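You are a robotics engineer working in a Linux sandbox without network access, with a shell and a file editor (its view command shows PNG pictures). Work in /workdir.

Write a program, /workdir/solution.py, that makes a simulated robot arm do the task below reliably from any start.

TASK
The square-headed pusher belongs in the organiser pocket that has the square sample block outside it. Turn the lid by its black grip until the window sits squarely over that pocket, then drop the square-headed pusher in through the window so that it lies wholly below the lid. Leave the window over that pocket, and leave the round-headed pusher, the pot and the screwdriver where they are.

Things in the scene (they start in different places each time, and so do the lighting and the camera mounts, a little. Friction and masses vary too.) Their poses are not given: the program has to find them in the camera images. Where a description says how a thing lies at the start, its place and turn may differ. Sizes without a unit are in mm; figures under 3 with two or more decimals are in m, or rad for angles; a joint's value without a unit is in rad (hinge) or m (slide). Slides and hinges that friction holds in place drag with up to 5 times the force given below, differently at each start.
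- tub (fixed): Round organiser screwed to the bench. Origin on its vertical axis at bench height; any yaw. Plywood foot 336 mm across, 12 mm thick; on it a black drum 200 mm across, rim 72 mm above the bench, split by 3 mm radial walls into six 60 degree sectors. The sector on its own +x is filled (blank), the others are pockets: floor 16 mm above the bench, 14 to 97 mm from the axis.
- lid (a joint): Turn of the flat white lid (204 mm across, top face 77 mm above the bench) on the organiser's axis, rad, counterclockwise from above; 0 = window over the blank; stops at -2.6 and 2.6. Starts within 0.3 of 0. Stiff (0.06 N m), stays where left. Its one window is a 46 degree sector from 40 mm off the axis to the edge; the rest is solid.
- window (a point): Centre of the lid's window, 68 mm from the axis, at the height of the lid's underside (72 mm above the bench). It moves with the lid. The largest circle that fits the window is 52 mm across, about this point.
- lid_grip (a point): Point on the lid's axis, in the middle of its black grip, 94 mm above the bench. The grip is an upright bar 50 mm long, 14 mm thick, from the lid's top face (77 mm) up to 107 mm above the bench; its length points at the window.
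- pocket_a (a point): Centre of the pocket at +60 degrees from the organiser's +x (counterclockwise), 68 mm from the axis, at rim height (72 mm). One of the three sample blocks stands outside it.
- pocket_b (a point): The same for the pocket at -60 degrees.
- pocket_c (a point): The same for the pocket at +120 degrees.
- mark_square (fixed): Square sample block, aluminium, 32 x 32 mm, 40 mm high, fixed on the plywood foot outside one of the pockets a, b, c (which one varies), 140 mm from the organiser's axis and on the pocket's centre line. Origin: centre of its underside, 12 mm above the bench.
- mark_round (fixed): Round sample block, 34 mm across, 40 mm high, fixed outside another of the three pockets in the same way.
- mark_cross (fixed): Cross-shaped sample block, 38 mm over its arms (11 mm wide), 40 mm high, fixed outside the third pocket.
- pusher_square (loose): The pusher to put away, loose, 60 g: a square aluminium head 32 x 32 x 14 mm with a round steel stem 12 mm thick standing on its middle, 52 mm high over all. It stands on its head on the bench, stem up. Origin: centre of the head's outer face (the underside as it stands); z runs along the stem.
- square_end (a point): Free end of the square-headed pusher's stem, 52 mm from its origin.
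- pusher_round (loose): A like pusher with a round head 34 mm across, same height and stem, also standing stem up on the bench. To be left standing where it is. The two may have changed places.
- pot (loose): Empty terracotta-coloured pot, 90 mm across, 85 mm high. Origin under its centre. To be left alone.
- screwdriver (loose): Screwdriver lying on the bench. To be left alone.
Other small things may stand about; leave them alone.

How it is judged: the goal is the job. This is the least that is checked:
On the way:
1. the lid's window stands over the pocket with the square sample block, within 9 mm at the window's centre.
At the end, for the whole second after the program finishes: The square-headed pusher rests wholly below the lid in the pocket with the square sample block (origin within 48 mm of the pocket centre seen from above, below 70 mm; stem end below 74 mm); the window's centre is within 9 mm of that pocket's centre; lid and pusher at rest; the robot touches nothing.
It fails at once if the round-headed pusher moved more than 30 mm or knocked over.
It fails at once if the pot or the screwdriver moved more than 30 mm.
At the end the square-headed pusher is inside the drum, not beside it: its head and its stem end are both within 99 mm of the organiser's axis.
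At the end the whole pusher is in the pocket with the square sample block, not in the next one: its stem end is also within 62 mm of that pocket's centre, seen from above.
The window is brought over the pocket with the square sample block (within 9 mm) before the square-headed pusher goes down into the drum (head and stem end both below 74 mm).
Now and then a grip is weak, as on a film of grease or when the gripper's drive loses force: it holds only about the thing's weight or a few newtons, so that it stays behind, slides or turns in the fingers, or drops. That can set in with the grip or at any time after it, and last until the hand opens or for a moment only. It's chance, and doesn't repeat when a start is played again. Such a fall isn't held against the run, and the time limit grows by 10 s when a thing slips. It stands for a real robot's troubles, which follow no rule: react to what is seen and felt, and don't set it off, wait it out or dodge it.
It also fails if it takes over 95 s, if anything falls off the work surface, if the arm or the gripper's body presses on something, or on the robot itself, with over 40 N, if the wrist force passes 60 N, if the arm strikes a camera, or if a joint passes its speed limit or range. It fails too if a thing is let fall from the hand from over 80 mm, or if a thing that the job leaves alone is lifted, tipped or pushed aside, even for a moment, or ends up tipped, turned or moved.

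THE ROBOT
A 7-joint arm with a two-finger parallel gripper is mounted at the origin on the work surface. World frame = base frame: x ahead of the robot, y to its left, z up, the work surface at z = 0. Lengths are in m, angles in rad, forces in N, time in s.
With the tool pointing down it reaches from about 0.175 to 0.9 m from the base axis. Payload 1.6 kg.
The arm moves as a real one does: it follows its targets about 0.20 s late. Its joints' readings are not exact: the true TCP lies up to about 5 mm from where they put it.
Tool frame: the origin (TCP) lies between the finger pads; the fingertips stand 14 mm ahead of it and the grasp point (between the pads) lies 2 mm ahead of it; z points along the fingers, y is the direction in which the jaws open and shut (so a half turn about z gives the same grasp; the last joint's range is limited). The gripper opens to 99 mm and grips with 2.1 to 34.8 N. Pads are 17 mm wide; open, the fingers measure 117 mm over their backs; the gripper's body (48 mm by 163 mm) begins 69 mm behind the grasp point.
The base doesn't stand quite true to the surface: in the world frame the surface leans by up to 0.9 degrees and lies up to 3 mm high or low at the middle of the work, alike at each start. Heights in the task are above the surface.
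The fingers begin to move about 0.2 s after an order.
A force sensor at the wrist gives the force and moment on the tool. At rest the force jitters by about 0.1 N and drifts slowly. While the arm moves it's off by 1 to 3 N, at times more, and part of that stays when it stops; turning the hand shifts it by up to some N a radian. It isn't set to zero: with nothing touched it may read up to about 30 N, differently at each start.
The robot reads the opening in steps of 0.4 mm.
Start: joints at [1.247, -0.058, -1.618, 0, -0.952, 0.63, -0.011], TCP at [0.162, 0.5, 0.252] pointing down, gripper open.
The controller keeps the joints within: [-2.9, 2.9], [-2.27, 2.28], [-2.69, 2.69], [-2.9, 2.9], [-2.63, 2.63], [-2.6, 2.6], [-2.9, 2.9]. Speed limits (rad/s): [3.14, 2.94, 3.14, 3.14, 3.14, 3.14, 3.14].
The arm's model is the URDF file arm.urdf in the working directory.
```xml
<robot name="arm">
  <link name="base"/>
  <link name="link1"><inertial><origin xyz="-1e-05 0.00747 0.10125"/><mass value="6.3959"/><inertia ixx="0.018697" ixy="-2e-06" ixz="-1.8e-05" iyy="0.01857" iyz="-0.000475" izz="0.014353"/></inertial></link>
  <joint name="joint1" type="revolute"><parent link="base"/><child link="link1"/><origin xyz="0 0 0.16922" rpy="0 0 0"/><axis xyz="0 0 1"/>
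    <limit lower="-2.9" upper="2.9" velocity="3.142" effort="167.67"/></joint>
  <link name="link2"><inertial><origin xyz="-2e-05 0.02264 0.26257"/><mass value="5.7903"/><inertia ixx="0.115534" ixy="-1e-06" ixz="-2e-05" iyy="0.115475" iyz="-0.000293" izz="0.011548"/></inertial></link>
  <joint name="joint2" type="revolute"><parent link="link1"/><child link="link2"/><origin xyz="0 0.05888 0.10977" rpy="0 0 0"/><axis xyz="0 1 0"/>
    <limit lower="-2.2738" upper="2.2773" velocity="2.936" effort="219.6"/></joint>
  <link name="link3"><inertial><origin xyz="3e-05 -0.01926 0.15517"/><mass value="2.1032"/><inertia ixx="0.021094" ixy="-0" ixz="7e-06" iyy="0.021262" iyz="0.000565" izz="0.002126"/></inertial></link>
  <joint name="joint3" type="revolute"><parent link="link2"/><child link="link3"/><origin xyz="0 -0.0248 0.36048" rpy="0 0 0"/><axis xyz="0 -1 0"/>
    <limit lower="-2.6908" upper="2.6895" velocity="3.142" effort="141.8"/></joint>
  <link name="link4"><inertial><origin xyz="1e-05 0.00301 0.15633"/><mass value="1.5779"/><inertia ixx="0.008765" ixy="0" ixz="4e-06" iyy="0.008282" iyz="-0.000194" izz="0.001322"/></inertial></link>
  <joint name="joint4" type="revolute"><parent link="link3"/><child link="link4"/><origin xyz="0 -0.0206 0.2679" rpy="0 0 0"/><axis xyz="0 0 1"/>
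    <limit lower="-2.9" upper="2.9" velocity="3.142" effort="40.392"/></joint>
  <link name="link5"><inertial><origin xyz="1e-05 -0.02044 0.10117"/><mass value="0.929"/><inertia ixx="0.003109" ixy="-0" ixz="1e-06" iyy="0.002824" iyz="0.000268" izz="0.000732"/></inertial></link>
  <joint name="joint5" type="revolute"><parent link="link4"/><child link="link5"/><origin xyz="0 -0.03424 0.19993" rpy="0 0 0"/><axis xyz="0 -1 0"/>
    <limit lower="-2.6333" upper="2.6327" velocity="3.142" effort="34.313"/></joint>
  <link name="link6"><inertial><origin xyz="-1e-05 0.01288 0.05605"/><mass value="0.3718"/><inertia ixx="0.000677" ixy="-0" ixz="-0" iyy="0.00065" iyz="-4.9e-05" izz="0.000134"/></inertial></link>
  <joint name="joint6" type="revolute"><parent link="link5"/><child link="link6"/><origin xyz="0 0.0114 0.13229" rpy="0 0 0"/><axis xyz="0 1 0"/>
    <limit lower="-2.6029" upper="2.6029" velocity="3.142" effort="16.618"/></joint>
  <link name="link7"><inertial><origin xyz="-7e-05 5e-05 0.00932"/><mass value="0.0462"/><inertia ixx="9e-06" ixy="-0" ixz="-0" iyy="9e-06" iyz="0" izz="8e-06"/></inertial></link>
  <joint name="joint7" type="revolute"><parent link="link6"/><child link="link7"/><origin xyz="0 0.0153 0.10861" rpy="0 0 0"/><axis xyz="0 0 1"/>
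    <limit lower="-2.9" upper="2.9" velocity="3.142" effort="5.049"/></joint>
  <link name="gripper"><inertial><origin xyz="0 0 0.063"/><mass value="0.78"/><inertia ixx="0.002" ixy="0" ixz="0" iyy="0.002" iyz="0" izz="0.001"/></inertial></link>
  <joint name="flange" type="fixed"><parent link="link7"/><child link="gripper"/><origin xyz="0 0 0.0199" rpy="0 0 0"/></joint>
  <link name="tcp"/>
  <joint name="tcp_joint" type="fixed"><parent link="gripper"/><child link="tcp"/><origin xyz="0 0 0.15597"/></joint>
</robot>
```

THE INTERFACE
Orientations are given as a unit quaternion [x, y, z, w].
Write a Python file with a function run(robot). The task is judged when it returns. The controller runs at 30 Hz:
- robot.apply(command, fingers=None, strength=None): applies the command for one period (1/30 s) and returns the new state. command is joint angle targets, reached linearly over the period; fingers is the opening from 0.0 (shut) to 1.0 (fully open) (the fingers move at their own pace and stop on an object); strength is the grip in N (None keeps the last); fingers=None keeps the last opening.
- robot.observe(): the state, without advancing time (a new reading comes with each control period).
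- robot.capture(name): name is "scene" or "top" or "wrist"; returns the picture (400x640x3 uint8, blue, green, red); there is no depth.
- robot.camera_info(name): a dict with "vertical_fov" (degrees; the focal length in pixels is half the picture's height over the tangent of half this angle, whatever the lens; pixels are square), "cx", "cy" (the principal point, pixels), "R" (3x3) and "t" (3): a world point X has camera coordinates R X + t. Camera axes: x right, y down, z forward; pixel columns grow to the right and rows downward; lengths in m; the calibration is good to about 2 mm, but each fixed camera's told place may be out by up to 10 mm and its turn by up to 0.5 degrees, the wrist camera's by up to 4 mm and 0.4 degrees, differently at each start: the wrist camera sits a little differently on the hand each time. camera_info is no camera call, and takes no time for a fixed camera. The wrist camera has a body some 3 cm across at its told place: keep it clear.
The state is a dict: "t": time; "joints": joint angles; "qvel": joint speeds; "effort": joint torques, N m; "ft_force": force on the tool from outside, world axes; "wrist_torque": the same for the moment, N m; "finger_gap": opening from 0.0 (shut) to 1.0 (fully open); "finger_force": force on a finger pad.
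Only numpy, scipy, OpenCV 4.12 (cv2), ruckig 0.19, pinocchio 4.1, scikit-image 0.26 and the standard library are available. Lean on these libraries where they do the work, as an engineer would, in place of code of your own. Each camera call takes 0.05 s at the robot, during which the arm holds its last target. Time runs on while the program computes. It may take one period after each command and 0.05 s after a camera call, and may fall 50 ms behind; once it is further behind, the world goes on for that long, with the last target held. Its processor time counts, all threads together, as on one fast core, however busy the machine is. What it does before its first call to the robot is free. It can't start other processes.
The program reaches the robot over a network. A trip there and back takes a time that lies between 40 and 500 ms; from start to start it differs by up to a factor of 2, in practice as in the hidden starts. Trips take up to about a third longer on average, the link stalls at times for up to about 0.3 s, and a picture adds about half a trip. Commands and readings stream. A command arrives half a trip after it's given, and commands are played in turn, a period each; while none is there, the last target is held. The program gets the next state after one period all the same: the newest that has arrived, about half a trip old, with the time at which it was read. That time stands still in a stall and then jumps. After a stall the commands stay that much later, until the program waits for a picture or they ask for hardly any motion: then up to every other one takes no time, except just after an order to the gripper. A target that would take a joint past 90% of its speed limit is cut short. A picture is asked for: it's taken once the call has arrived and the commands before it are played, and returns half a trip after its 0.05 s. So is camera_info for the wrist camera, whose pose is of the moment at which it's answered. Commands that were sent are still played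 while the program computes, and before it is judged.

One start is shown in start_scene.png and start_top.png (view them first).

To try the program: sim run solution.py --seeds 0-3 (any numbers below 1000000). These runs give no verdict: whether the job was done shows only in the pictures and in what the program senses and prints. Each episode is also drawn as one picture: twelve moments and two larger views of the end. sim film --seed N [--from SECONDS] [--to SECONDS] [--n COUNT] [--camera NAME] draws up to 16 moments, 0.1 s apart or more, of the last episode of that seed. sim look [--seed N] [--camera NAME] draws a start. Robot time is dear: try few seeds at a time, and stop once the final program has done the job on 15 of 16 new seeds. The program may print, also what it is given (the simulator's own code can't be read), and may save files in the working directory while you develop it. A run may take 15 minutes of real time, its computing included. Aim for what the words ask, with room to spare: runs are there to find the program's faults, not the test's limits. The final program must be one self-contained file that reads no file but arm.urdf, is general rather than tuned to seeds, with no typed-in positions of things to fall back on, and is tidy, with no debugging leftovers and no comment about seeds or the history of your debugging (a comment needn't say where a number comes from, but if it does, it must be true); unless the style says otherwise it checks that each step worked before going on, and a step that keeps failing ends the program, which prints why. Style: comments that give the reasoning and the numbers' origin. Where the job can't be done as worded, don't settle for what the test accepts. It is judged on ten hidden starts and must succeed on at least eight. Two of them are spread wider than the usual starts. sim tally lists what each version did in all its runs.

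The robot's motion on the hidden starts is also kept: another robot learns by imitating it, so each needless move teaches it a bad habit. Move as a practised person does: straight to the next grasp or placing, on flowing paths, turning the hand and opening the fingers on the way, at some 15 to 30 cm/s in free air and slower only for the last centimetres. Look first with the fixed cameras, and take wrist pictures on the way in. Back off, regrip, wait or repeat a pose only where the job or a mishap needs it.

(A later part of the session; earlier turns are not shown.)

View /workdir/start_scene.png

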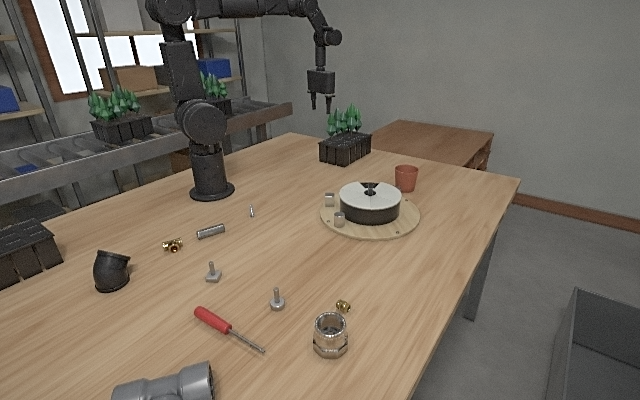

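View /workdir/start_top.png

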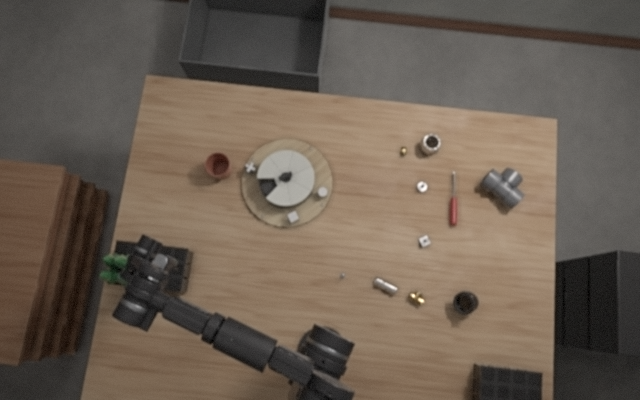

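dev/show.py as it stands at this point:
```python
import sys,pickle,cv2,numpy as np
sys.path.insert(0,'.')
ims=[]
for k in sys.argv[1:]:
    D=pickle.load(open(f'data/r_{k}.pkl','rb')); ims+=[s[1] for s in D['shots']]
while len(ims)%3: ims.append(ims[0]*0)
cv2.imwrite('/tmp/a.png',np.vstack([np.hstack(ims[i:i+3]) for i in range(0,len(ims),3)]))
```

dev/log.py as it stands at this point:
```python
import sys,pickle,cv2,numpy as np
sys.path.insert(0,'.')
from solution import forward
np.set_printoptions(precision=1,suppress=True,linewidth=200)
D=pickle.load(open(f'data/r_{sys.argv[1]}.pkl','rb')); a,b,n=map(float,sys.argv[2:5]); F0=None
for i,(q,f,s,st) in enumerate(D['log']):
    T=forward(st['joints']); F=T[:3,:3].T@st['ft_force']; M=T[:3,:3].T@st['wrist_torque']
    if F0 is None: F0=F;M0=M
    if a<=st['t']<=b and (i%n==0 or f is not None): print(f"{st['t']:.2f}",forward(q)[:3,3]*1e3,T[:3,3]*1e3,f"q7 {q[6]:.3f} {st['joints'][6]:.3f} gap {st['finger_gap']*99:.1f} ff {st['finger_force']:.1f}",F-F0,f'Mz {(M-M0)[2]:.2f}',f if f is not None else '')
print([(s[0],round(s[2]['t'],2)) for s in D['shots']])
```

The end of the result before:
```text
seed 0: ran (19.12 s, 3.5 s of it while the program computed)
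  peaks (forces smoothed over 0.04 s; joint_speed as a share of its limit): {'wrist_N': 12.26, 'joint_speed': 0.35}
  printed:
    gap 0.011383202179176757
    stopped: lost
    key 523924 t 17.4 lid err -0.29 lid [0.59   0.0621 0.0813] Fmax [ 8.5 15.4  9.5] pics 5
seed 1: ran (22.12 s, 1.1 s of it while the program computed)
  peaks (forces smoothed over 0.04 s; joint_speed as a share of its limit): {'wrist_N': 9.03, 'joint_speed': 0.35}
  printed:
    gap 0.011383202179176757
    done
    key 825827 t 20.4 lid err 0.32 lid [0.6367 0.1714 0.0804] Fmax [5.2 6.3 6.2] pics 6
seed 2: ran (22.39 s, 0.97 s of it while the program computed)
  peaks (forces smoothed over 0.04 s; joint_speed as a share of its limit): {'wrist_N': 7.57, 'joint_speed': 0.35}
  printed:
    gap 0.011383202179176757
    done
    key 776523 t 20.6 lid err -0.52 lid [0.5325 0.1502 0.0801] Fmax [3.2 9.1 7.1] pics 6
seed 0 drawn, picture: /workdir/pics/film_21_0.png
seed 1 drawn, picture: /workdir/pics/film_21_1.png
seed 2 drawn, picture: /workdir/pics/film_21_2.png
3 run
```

```bash
cd /workdir; python3 dev/show.py 523924 825827; python3 dev/log.py 523924 5 18 4;  python3 dev/log.py 825827 14 21 3
```

View /tmp/a.png

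View /workdir/pics/film_21_0.png

```text
5.09 [384.8 274.4 235.6] [306.3 353.9 242. ] q7 0.000 0.009 gap 40.0 ff 0.0 [-0.5  0.8  2. ] Mz -0.02 
5.24 [411.1 248.  233.7] [335.8 324.2 239.8] q7 0.000 0.005 gap 40.0 ff 0.0 [-0.2 -2.5 -1. ] Mz -0.01 
5.38 [437.4 221.5 231.8] [363.4 296.  237.7] q7 0.003 0.002 gap 40.0 ff 0.0 [-1.4  0.7  0.4] Mz -0.01 
5.52 [463.7 195.1 229.8] [389.4 269.5 235.6] q7 0.010 0.001 gap 40.0 ff 0.0 [ 0.8 -0.4 -2.5] Mz -0.01 
5.63 [490.  168.6 227.9] [412.3 246.4 234. ] q7 0.020 0.001 gap 40.0 ff 0.0 [-0.6  1.8 -0.2] Mz -0.02 
5.77 [516.3 142.2 226. ] [438.5 220.  232.1] q7 0.034 0.005 gap 40.0 ff 0.0 [-2.8 -2.2 -0.7] Mz -0.01 
5.90 [542.6 115.8 224.1] [464.6 193.6 230.2] q7 0.052 0.011 gap 40.0 ff 0.0 [-1.4 -2.5 -1.9] Mz -0.02 
6.05 [568.5  89.7 222.2] [494.1 163.9 228.1] q7 0.075 0.023 gap 40.0 ff 0.0 [-2.5  0.1 -0.7] Mz -0.01 
6.17 [589.1  69.  220.7] [517.  140.8 226.5] q7 0.095 0.036 gap 40.0 ff 0.0 [-0.7 -0.4 -1.5] Mz -0.02 
6.30 [597.9  60.1 220.1] [543.2 114.4 224.6] q7 0.105 0.055 gap 40.0 ff 0.0 [-0.2 -1.9 -0.4] Mz -0.02 
6.45 [599.  59. 220.] [570.9  86.4 222.3] q7 0.106 0.078 gap 40.0 ff 0.0 [-2.9  0.7  0.5] Mz -0.01 
6.58 [599.  59. 220.] [587.5  69.4 220.2] q7 0.106 0.094 gap 40.0 ff 0.0 [-1.8 -0.9  0.1] Mz -0.03 
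6.71 [599.  59. 220.] [595.7  61.6 219.4] q7 0.106 0.102 gap 40.0 ff 0.0 [-3.9  0.3 -0.6] Mz -0.02 
7.32 [598.9  59.  219.2] [598.9  59.2 220.1] q7 0.106 0.106 gap 40.0 ff 0.0 [-2.8  0.6 -0.1] Mz -0.03 
7.46 [597.9  59.5 209.1] [599.   59.1 220. ] q7 0.103 0.106 gap 40.0 ff 0.0 [-2.6  0.7 -0.2] Mz -0.02 
7.58 [595.1  60.6 182.5] [599.  59. 220.] q7 0.097 0.106 gap 40.0 ff 0.0 [-2.9  0.6 -0.2] Mz -0.02 
7.72 [592.1  61.9 152.3] [599.4  59.1 217. ] q7 0.090 0.105 gap 40.0 ff 0.0 [-2.2  1.  -0.3] Mz -0.03 
7.86 [590.8  62.4 133.6] [598.3  59.3 201.8] q7 0.087 0.101 gap 40.0 ff 0.0 [-3.8  0.7 -2.2] Mz -0.02 
7.99 [590.7  62.5 123.2] [594.8  60.3 175.4] q7 0.087 0.095 gap 40.0 ff 0.0 [-0.6 -0.7  0.1] Mz -0.04 
8.12 [590.7  62.5 114. ] [591.1  61.1 149.4] q7 0.087 0.090 gap 40.0 ff 0.0 [-1.6  0.6 -0.4] Mz -0.03 
8.26 [590.7  62.5 106.8] [590.   61.6 132.5] q7 0.087 0.088 gap 40.0 ff 0.0 [-3.7 -0.2  0.2] Mz -0.02 
8.38 [590.7  62.5 103.8] [590.8  62.1 123.5] q7 0.087 0.087 gap 40.0 ff 0.0 [-2.6 -0.6  0. ] Mz -0.02 
8.53 [590.7  62.5 103.5] [591.   62.4 113.4] q7 0.087 0.087 gap 40.0 ff 0.0 [-2.5  1.4  0.4] Mz -0.03 
8.55 [590.7  62.5 103.5] [590.9  62.4 111.9] q7 0.087 0.087 gap 40.0 ff 0.0 [-3.   0.   0.3] Mz -0.02 0.0
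8.66 [590.7  62.5 103.5] [590.6  62.4 106.9] q7 0.087 0.087 gap 40.0 ff 0.0 [-2.8 -0.7  0.8] Mz -0.03 
8.79 [590.7  62.5 103.5] [590.7  62.5 104.5] q7 0.087 0.087 gap 40.0 ff 0.0 [-3.2  0.5 -0. ] Mz -0.02 
8.93 [590.7  62.5 103.5] [590.9  62.5 104.1] q7 0.087 0.087 gap 38.9 ff 0.0 [-2.7  0.4 -0.4] Mz -0.02 
9.05 [590.7  62.5 103.5] [590.9  62.3 104. ] q7 0.087 0.087 gap 13.7 ff 30.1 [ -2.4 -15.4  -0.8] Mz -0.04 
9.18 [590.7  62.5 103.5] [590.9  62.2 104. ] q7 0.087 0.087 gap 13.7 ff 32.0 [-2.3  0.1 -1.7] Mz 0.01 
9.32 [590.7  62.5 103.5] [590.9  62.2 104. ] q7 0.094 0.087 gap 13.7 ff 32.0 [-1.9  0.2 -2.9] Mz 0.01 
9.45 [590.7  62.5 103.5] [590.9  62.2 104. ] q7 0.150 0.087 gap 13.7 ff 32.0 [-1.9 -0.  -3.9] Mz 0.02 
9.59 [590.7  62.5 103.5] [590.9  62.2 104. ] q7 0.271 0.088 gap 13.7 ff 32.0 [-2.  -0.8 -5.2] Mz -0.10 
9.71 [590.7  62.5 103.5] [590.9  62.2 104. ] q7 0.417 0.103 gap 13.7 ff 32.0 [-1.5 -1.3 -5.2] Mz -0.24 
9.85 [590.7  62.5 103.5] [590.9  62.2 104. ] q7 0.563 0.164 gap 13.7 ff 32.0 [-2.1 -3.6 -6.2] Mz -0.25 
9.98 [590.7  62.5 103.5] [590.9  62.1 104. ] q7 0.710 0.273 gap 13.7 ff 32.0 [-1.2 -3.2 -4.9] Mz -0.26 
10.12 [590.7  62.5 103.5] [590.9  61.9 104. ] q7 0.857 0.408 gap 13.7 ff 32.0 [-4.7 -4.4 -4.9] Mz -0.26 
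10.24 [590.7  62.5 103.5] [590.8  61.8 104. ] q7 1.001 0.543 gap 13.7 ff 32.0 [-2.4 -4.8 -6.7] Mz -0.26 
10.38 [590.7  62.5 103.5] [590.7  61.6 104. ] q7 1.112 0.688 gap 13.7 ff 32.0 [-5.6 -5.9 -6.1] Mz -0.26 
10.53 [590.7  62.5 103.5] [590.6  61.5 104. ] q7 1.158 0.853 gap 13.7 ff 32.0 [-6.5 -5.6 -8. ] Mz -0.26 
10.66 [590.7  62.5 103.5] [590.5  61.4 104. ] q7 1.162 0.990 gap 13.7 ff 32.1 [-8.4 -5.5 -8.6] Mz -0.24 
10.79 [590.7  62.5 103.5] [590.4  61.3 104. ] q7 1.162 1.090 gap 13.7 ff 32.1 [-7.7 -7.2 -8.8] Mz -0.24 
10.93 [590.7  62.5 103.5] [590.4  61.3 103.9] q7 1.162 1.139 gap 13.7 ff 32.1 [-8.5 -5.1 -8. ] Mz -0.23 
10.99 [590.7  62.5 103.5] [590.4  61.2 103.9] q7 1.162 1.149 gap 13.7 ff 32.1 [-7.8 -5.2 -8.1] Mz -0.22 0.45454545454545453
11.03 [590.7  62.5 103.5] [590.4  61.2 103.9] q7 1.162 1.153 gap 13.7 ff 32.1 [-8.4 -5.1 -8.5] Mz -0.22 
11.18 [590.7  62.5 103.5] [590.4  61.2 103.9] q7 1.162 1.159 gap 13.7 ff 32.1 [-7.9 -5.  -8.2] Mz -0.22 
11.32 [590.7  62.5 103.5] [590.4  61.2 103.9] q7 1.162 1.161 gap 13.7 ff 32.1 [-8.1 -5.3 -8.2] Mz -0.23 
11.45 [590.7  62.5 103.5] [590.3  62.7 103. ] q7 1.162 1.162 gap 34.5 ff 0.0 [-3.4  2.3  0.5] Mz -0.03 
11.82 [590.7  62.5 103.6] [590.2  62.7 102.7] q7 1.162 1.162 gap 45.1 ff 0.0 [-3.4  2.8 -0.4] Mz -0.02 0.3434343434343434
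11.88 [590.7  62.5 103.8] [590.2  62.7 102.7] q7 1.162 1.162 gap 45.1 ff 0.0 [-3.4  2.5 -0.1] Mz -0.03 
12.03 [590.7  62.4 110.4] [590.3  62.7 102.9] q7 1.162 1.162 gap 45.1 ff 0.0 [-3.6  2.4  0.1] Mz -0.03 
12.12 [590.4  58.2 128.9] [590.6  62.6 103.2] q7 1.155 1.162 gap 45.1 ff 0.0 [-3.7  2.7 -0.1] Mz -0.02 
12.28 [589.1  39.3 143.5] [590.3  62.5 105.1] q7 1.123 1.162 gap 36.9 ff 0.0 [-3.1  2.8  0.7] Mz -0.01 
12.42 [586.8   5.9 144.3] [589.7  61.9 115. ] q7 1.067 1.160 gap 34.1 ff 0.0 [-1.   2.4  0.4] Mz -0.02 
12.56 [584.3 -31.2 141.1] [590.9  52.5 133.8] q7 1.003 1.143 gap 34.1 ff 0.0 [-1.1  4.1 -0.6] Mz -0.03 
12.69 [581.8 -68.3 137.8] [590.4  28.8 144.1] q7 0.940 1.104 gap 34.1 ff 0.0 [-3.3  1.6 -0.4] Mz -0.02 
12.82 [ 579.2 -105.4  134.6] [587.9  -4.6 144.8] q7 0.877 1.049 gap 34.1 ff 0.0 [-3.   2.3 -0. ] Mz -0.01 
12.96 [ 576.7 -142.5  131.3] [584.7 -40.9 142. ] q7 0.815 0.988 gap 34.1 ff 0.0 [-3.9  2.7 -1.8] Mz -0.03 
13.09 [ 574.4 -176.4  128.3] [582.  -77.9 139.2] q7 0.759 0.925 gap 34.1 ff 0.0 [-3.3  4.   0. ] Mz -0.03 
13.21 [ 573.  -196.5  126.6] [ 579.2 -110.2  135.9] q7 0.727 0.870 gap 34.1 ff 0.0 [-4.2  2.9 -0.8] Mz -0.02 
13.36 [ 572.7 -201.4  126.2] [ 576.4 -150.9  132.3] q7 0.719 0.803 gap 34.1 ff 0.0 [-4.6  3.7  0.6] Mz -0.02 
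13.49 [ 572.7 -201.5  126.1] [ 574.1 -180.4  129.4] q7 0.719 0.756 gap 34.1 ff 0.0 [-2.8  1.3  0.4] Mz -0.01 
13.61 [ 572.7 -201.5  126.1] [ 572.9 -194.6  127.5] q7 0.719 0.733 gap 34.1 ff 0.0 [-3.5  2.3  0.5] Mz -0.02 
14.07 [ 572.7 -201.5  125.9] [ 572.8 -201.1  126.5] q7 0.719 0.719 gap 34.1 ff 0.0 [-3.2  2.8 -0.3] Mz -0.02 
14.21 [ 573.5 -201.7  119.3] [ 572.7 -201.3  126.3] q7 0.719 0.719 gap 34.1 ff 0.0 [-3.3  2.7 -0.4] Mz -0.03 
14.31 [ 575.8 -202.1   99.7] [ 572.7 -201.4  126.2] q7 0.720 0.719 gap 34.1 ff 0.0 [-3.2  2.6 -0.3] Mz -0.02 
14.47 [ 577.7 -202.4   79.1] [ 574.1 -202.   124.6] q7 0.720 0.719 gap 34.1 ff 0.0 [-3.5  2.8 -1.2] Mz -0.02 
14.60 [ 578.1 -202.5   67.2] [ 575.7 -202.6  113. ] q7 0.720 0.719 gap 34.1 ff 0.0 [-2.7  2.8 -0.8] Mz -0.03 
14.73 [ 578.2 -202.5   57.8] [ 576.  -202.6   92. ] q7 0.720 0.720 gap 34.1 ff 0.0 [-3.8  2.  -0.3] Mz -0.03 
14.88 [ 578.2 -202.5   49.4] [ 576.4 -202.5   75. ] q7 0.720 0.720 gap 34.1 ff 0.0 [-4.1  2.1  1.1] Mz -0.03 
15.01 [ 578.2 -202.5   44.6] [ 577.8 -202.7   65.4] q7 0.720 0.720 gap 34.1 ff 0.0 [-3.7  1.7  0.3] Mz -0.03 
15.14 [ 578.2 -202.5   43.6] [ 578.3 -202.6   56.8] q7 0.720 0.720 gap 34.1 ff 0.0 [-2.4  1.9 -0.1] Mz -0.02 
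15.24 [ 578.2 -202.5   43.6] [ 578.1 -202.5   50.8] q7 0.720 0.720 gap 34.1 ff 0.0 [-3.1  3.5  0.4] Mz -0.03 0.0
15.28 [ 578.2 -202.5   43.6] [ 578.  -202.5   49.1] q7 0.720 0.720 gap 34.1 ff 0.0 [-3.5  2.8  0.3] Mz -0.02 
15.41 [ 578.2 -202.5   43.6] [ 577.9 -202.4   45. ] q7 0.720 0.720 gap 34.1 ff 0.0 [-3.8  2.5 -0.7] Mz -0.02 
15.54 [ 578.2 -202.5   43.6] [ 578.3 -202.5   44.2] q7 0.720 0.720 gap 34.1 ff 0.0 [-3.4  2.4 -0.2] Mz -0.03 
15.68 [ 578.2 -202.5   43.6] [ 578.4 -202.6   44.1] q7 0.720 0.720 gap 21.2 ff 0.0 [-3.6  2.8 -0.3] Mz -0.03 
15.80 [ 578.2 -202.5   43.6] [ 578.4 -202.6   44. ] q7 0.720 0.720 gap 11.4 ff 12.0 [-3.3  2.1 -1.6] Mz -0.03 
15.93 [ 578.2 -202.5   44.4] [ 578.4 -202.6   43.9] q7 0.720 0.720 gap 11.8 ff 5.0 [-3.3  2.9 -0.8] Mz -0.02 
16.07 [ 578.2 -202.5   54.6] [ 578.2 -202.5   43.6] q7 0.720 0.720 gap 11.8 ff 1.1 [-3.7  2.8 -0.1] Mz -0.02 
16.21 [ 578.2 -202.5   81.7] [ 578.2 -202.5   43.5] q7 0.721 0.720 gap 11.8 ff 1.1 [-3.3  2.6 -0.1] Mz -0.02 
16.32 [ 577.9 -199.1  115.7] [ 577.  -202.1   44.7] q7 0.734 0.720 gap 11.8 ff 1.1 [-3.8  3.1  0.5] Mz -0.02 
16.40 [ 576.7 -182.   140.3] [ 576.4 -201.8   49.8] q7 0.799 0.720 gap 11.8 ff 1.1 [-3.5  1.   0.2] Mz -0.02 
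16.59 [ 574.4 -150.6  154.3] [ 577.7 -201.8   85.2] q7 0.921 0.724 gap 2.7 ff 0.0 [-3.4  1.2  1.1] Mz -0.02 
16.73 [ 572.2 -118.7  163.4] [ 579.4 -198.4  114.7] q7 1.047 0.741 gap 0.4 ff 0.0 [-2.5  3.4 -0.5] Mz -0.02 
16.86 [ 570.9 -100.8  167.9] [ 578.1 -184.9  134.6] q7 1.119 0.796 gap 0.4 ff 0.0 [-5.5  2.9 -1. ] Mz -0.02 
16.98 [570.6 -97.  168.6] [ 577.  -162.   149.6] q7 1.134 0.884 gap 0.4 ff 0.0 [-3.2  1.8 -0.5] Mz -0.02 
17.13 [570.6 -96.9 168.6] [ 574.6 -126.5  163.2] q7 1.134 1.016 gap 0.4 ff 0.0 [-1.9  3.3 -2.9] Mz -0.02 
17.27 [570.6 -96.9 168.6] [ 572.9 -106.   169.2] q7 1.134 1.094 gap 0.4 ff 0.0 [-3.   3.4 -0.5] Mz -0.01 
17.39 [570.6 -96.9 168.6] [572.1 -99.6 170.3] q7 1.134 1.120 gap 0.4 ff 0.0 [-3.1  3.2 -0.1] Mz -0.03 
[('top', 0.42), ('wrist', 7.03), ('wrist', 11.81), ('wrist', 14.0), ('wrist', 17.73)]
14.07 [ 531.6 -185.3   42.9] [ 531.9 -185.4   43.4] q7 -0.999 -0.999 gap 11.4 ff 12.0 [ 0.3 -0.8 -1.3] Mz -0.02 
14.18 [ 531.6 -185.3   43. ] [ 532.  -185.4   43.4] q7 -0.999 -0.999 gap 11.4 ff 12.0 [ 0.4 -1.1 -2.3] Mz -0.01 
14.30 [ 531.6 -185.3   44.9] [ 532.  -185.4   43.4] q7 -0.999 -0.999 gap 11.4 ff 12.0 [ 0.5 -0.6 -3.1] Mz -0.01 
14.39 [ 531.6 -185.3   53.9] [ 532.  -185.4   43.4] q7 -0.999 -0.999 gap 11.4 ff 12.0 [ 0.4 -0.5 -3.7] Mz -0.01 
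14.48 [ 531.6 -185.3   72.9] [ 532.  -185.4   43.4] q7 -0.999 -0.999 gap 11.4 ff 12.0 [ 0.5 -0.1 -4.3] Mz -0.02 
14.59 [ 531.7 -184.6   98.5] [ 532.  -185.4   43.4] q7 -0.999 -0.999 gap 11.4 ff 12.0 [ 0.3 -0.4 -4.4] Mz -0.02 
14.68 [ 532.5 -179.4  122.6] [ 530.7 -184.9   43.9] q7 -0.999 -0.999 gap 11.4 ff 12.0 [ 0.6 -1.5  1.1] Mz -0.03 
14.80 [ 534.6 -165.4  140.2] [ 529.  -184.4   52.4] q7 -1.000 -0.999 gap 11.4 ff 12.0 [ 0.2 -2.   1.9] Mz -0.02 
14.88 [ 538.  -143.   151.6] [ 529.7 -184.6   65.2] q7 -1.002 -0.999 gap 11.4 ff 12.0 [ 0.8 -2.6 -0.2] Mz -0.03 
14.98 [ 542.  -116.8  159.6] [ 531.1 -184.6   90. ] q7 -1.003 -0.999 gap 11.4 ff 12.0 [ 1.3 -2.2 -0.7] Mz -0.02 
15.05 [546.  -90.  165.2] [ 532.3 -182.6  106.3] q7 -1.003 -0.999 gap 11.4 ff 12.0 [ 0.6 -1.8 -0.1] Mz -0.02 
15.19 [550.1 -62.7 167.9] [ 535.7 -167.8  134.7] q7 -1.004 -1.000 gap 11.4 ff 12.0 [ 2.6 -1.8  2.1] Mz -0.00 
15.29 [554.3 -35.1 168.4] [ 538.6 -148.2  148. ] q7 -1.005 -1.001 gap 11.4 ff 12.0 [1.5 0.1 1.5] Mz -0.01 
15.38 [558.5  -7.4 168.4] [ 541.7 -126.1  156.5] q7 -1.006 -1.002 gap 11.4 ff 12.0 [ 1.  -3.7 -0.5] Mz -0.02 
15.49 [562.6  20.3 168.4] [546.  -97.9 163.6] q7 -1.008 -1.003 gap 11.4 ff 12.0 [ 1.3 -1.3 -0.1] Mz -0.02 
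15.53 [566.8  47.9 168.4] [547.7 -86.8 165.4] q7 -1.011 -1.003 gap 11.4 ff 12.0 [0.5 0.4 0. ] Mz -0.01 
15.70 [571.   75.5 168.4] [554.5 -41.3 169. ] q7 -1.014 -1.005 gap 11.4 ff 12.0 [ 2.4 -1.1  2.7] Mz -0.00 
15.79 [574.8 100.6 168.4] [558.2 -16.3 169.5] q7 -1.019 -1.006 gap 11.4 ff 12.0 [-0.8  0.   2. ] Mz -0.01 
15.88 [577.4 118.2 168.4] [561.5   6.9 169.5] q7 -1.023 -1.007 gap 11.4 ff 12.0 [ 1.1 -0.3  0.8] Mz -0.00 
16.00 [578.6 126.1 168.4] [566.2  37.6 169.6] q7 -1.025 -1.010 gap 11.4 ff 12.0 [ 1.6 -2.5 -0.1] Mz 0.01 
16.07 [578.8 127.6 168.4] [568.9  55.6 169.6] q7 -1.025 -1.012 gap 11.4 ff 12.0 [2.3 0.4 3.2] Mz 0.01 
16.18 [578.8 127.6 168.4] [573.2  83.6 169.5] q7 -1.025 -1.016 gap 11.4 ff 12.0 [-1.4  2.7 -0.1] Mz 0.01 
16.28 [578.8 127.6 168.4] [576.4 106.1 169.1] q7 -1.025 -1.020 gap 11.4 ff 12.0 [-1.2  0.4  1.3] Mz -0.01 
16.40 [578.8 127.6 168.4] [578.1 119.9 168.5] q7 -1.025 -1.023 gap 11.4 ff 12.0 [-1.   0.1  0.5] Mz 0.00 
16.47 [578.8 127.6 168.4] [578.4 123.5 168.3] q7 -1.025 -1.024 gap 11.4 ff 12.0 [-0.3  0.2  1.6] Mz -0.01 
16.96 [578.8 127.6 168.2] [578.9 127.4 168.6] q7 -1.025 -1.025 gap 11.4 ff 12.0 [ 0.2 -0.3  0.4] Mz -0.00 
17.08 [578.8 127.6 164.5] [578.8 127.6 168.5] q7 -1.025 -1.025 gap 11.4 ff 12.0 [0.4 0.  0.6] Mz 0.00 
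17.18 [578.8 127.6 153.6] [578.8 127.7 168.5] q7 -1.025 -1.025 gap 11.4 ff 12.0 [0.2 0.2 0.6] Mz 0.01 
17.28 [578.8 127.6 138.3] [578.8 127.7 168.4] q7 -1.025 -1.025 gap 11.4 ff 12.0 [ 0.  -0.3  0.5] Mz 0.00 
17.36 [578.8 127.6 125.2] [578.9 127.7 168.3] q7 -1.025 -1.025 gap 11.4 ff 12.0 [ 0.5 -0.1  0.6] Mz 0.01 
17.48 [578.8 127.6 116.7] [579.9 127.9 164.5] q7 -1.025 -1.025 gap 11.4 ff 12.0 [ 0.1 -0.8  0. ] Mz -0.02 
17.57 [578.8 127.6 109.6] [579.7 127.8 154.3] q7 -1.025 -1.025 gap 11.4 ff 12.0 [0.2 0.3 0.4] Mz 0.01 
17.66 [578.8 127.6 102.6] [578.9 127.7 142.5] q7 -1.025 -1.025 gap 11.4 ff 12.0 [0.2 0.7 0.9] Mz 0.00 
17.74 [578.8 127.6  95.6] [578.  127.5 130.9] q7 -1.025 -1.025 gap 11.4 ff 12.0 [-1.6  1.1  0.9] Mz -0.00 
17.88 [578.8 127.6  88.6] [578.  127.5 117.7] q7 -1.025 -1.025 gap 11.4 ff 12.0 [-0.2 -0.7  0.1] Mz -0.00 
17.98 [578.8 127.6  81.6] [578.8 127.6 110.9] q7 -1.025 -1.025 gap 11.4 ff 12.0 [ 0.  -0.1  0.4] Mz 0.01 
18.07 [578.8 127.6  74.6] [579.1 127.7 104.2] q7 -1.025 -1.025 gap 11.4 ff 12.0 [-1.2 -0.7 -0.3] Mz 0.01 
18.18 [578.8 127.6  68.1] [579.1 127.7  97.1] q7 -1.025 -1.025 gap 11.4 ff 12.0 [-0.1 -0.2  0.1] Mz 0.01 
18.26 [578.8 127.6  63.3] [579.  127.7  91.2] q7 -1.025 -1.025 gap 11.4 ff 12.0 [-0.6 -0.7 -0. ] Mz -0.01 
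18.35 [578.8 127.6  61. ] [578.9 127.7  84.6] q7 -1.025 -1.025 gap 11.4 ff 12.0 [-0.3 -0.4  0.3] Mz 0.00 
18.47 [578.8 127.6  60.5] [578.9 127.7  76.4] q7 -1.025 -1.025 gap 11.4 ff 12.0 [ 0.2 -0.  -0.2] Mz -0.00 
18.56 [578.8 127.6  60.4] [578.7 127.6  70.4] q7 -1.025 -1.025 gap 11.4 ff 12.0 [0.7 0.3 0.4] Mz 0.00 
18.68 [578.8 127.6  60.4] [578.5 127.6  64.5] q7 -1.025 -1.025 gap 11.4 ff 12.0 [ 0.7 -0.5  0.8] Mz -0.00 
18.73 [578.8 127.6  60.4] [578.5 127.6  62.7] q7 -1.025 -1.025 gap 11.4 ff 12.0 [ 0.9 -0.2  0.4] Mz -0.00 0.2222222222222222
18.77 [578.8 127.6  60.4] [578.5 127.6  62. ] q7 -1.025 -1.025 gap 11.4 ff 12.0 [-0.3  0.1  0.5] Mz 0.01 
18.87 [578.8 127.6  60.4] [578.8 127.6  61.1] q7 -1.025 -1.025 gap 11.4 ff 12.0 [ 0.2 -0.3  0.3] Mz 0.00 
18.97 [578.8 127.6  60.4] [579.1 127.7  61. ] q7 -1.025 -1.025 gap 11.4 ff 12.0 [ 0.1 -0.1  0.6] Mz 0.01 
19.07 [578.8 127.6  60.4] [579.1 127.7  60.9] q7 -1.025 -1.025 gap 11.4 ff 12.0 [ 0.3 -0.3  0.6] Mz -0.00 
19.18 [578.8 127.6  60.4] [579.1 127.7  60.8] q7 -1.025 -1.025 gap 15.7 ff 0.0 [ 0.3 -0.  -0.3] Mz 0.00 
19.26 [578.8 127.6  60.7] [579.1 127.7  60.8] q7 -1.025 -1.025 gap 20.8 ff 0.0 [ 0.5 -0.2 -0.1] Mz -0.00 
19.38 [578.8 127.6  64.4] [579.  127.7  60.7] q7 -1.025 -1.025 gap 22.0 ff 0.0 [ 0.2 -0.1 -0.3] Mz 0.00 
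19.47 [578.8 127.6  76.7] [579.  127.7  60.6] q7 -1.025 -1.025 gap 22.0 ff 0.0 [ 0.4 -0.1 -0.3] Mz 0.00 
19.57 [578.8 127.6  98.6] [578.9 127.7  60.5] q7 -1.025 -1.025 gap 22.0 ff 0.0 [ 0.  -0.2 -0.2] Mz 0.00 
19.68 [578.8 127.6 125.3] [578.7 127.6  60.6] q7 -1.025 -1.025 gap 22.0 ff 0.0 [ 0.6  0.2 -0.2] Mz -0.00 
19.77 [578.8 127.6 148.5] [577.3 127.3  63.4] q7 -1.025 -1.025 gap 22.0 ff 0.0 [ 1.2 -1.5  0.7] Mz 0.01 
19.88 [578.8 127.6 162.8] [577.1 127.3  74.5] q7 -1.025 -1.025 gap 22.0 ff 0.0 [-0.2 -0.5  0.9] Mz 0.00 
19.98 [578.8 127.6 167.9] [578.  127.5  94.4] q7 -1.025 -1.025 gap 22.0 ff 0.0 [0.6 1.1 0.1] Mz 0.01 
20.07 [578.8 127.6 168.4] [579.2 127.7 119.2] q7 -1.025 -1.025 gap 22.0 ff 0.0 [ 0.4  2.1 -1. ] Mz 0.00 
20.16 [578.8 127.6 168.4] [580.3 127.9 139. ] q7 -1.025 -1.025 gap 22.0 ff 0.0 [-0.4  1.3 -2.3] Mz 0.00 
20.27 [578.8 127.6 168.4] [581.  128.1 157.7] q7 -1.025 -1.025 gap 22.0 ff 0.0 [-1.9 -1.1 -0.6] Mz 0.00 
20.37 [578.8 127.6 168.4] [580.4 128.  165.4] q7 -1.025 -1.025 gap 22.0 ff 0.0 [ 0.6 -0.2 -1. ] Mz 0.00 
[('top', 0.6), ('wrist', 4.59), ('wrist', 9.63), ('wrist', 12.29), ('wrist', 16.92), ('wrist', 20.73)]
```

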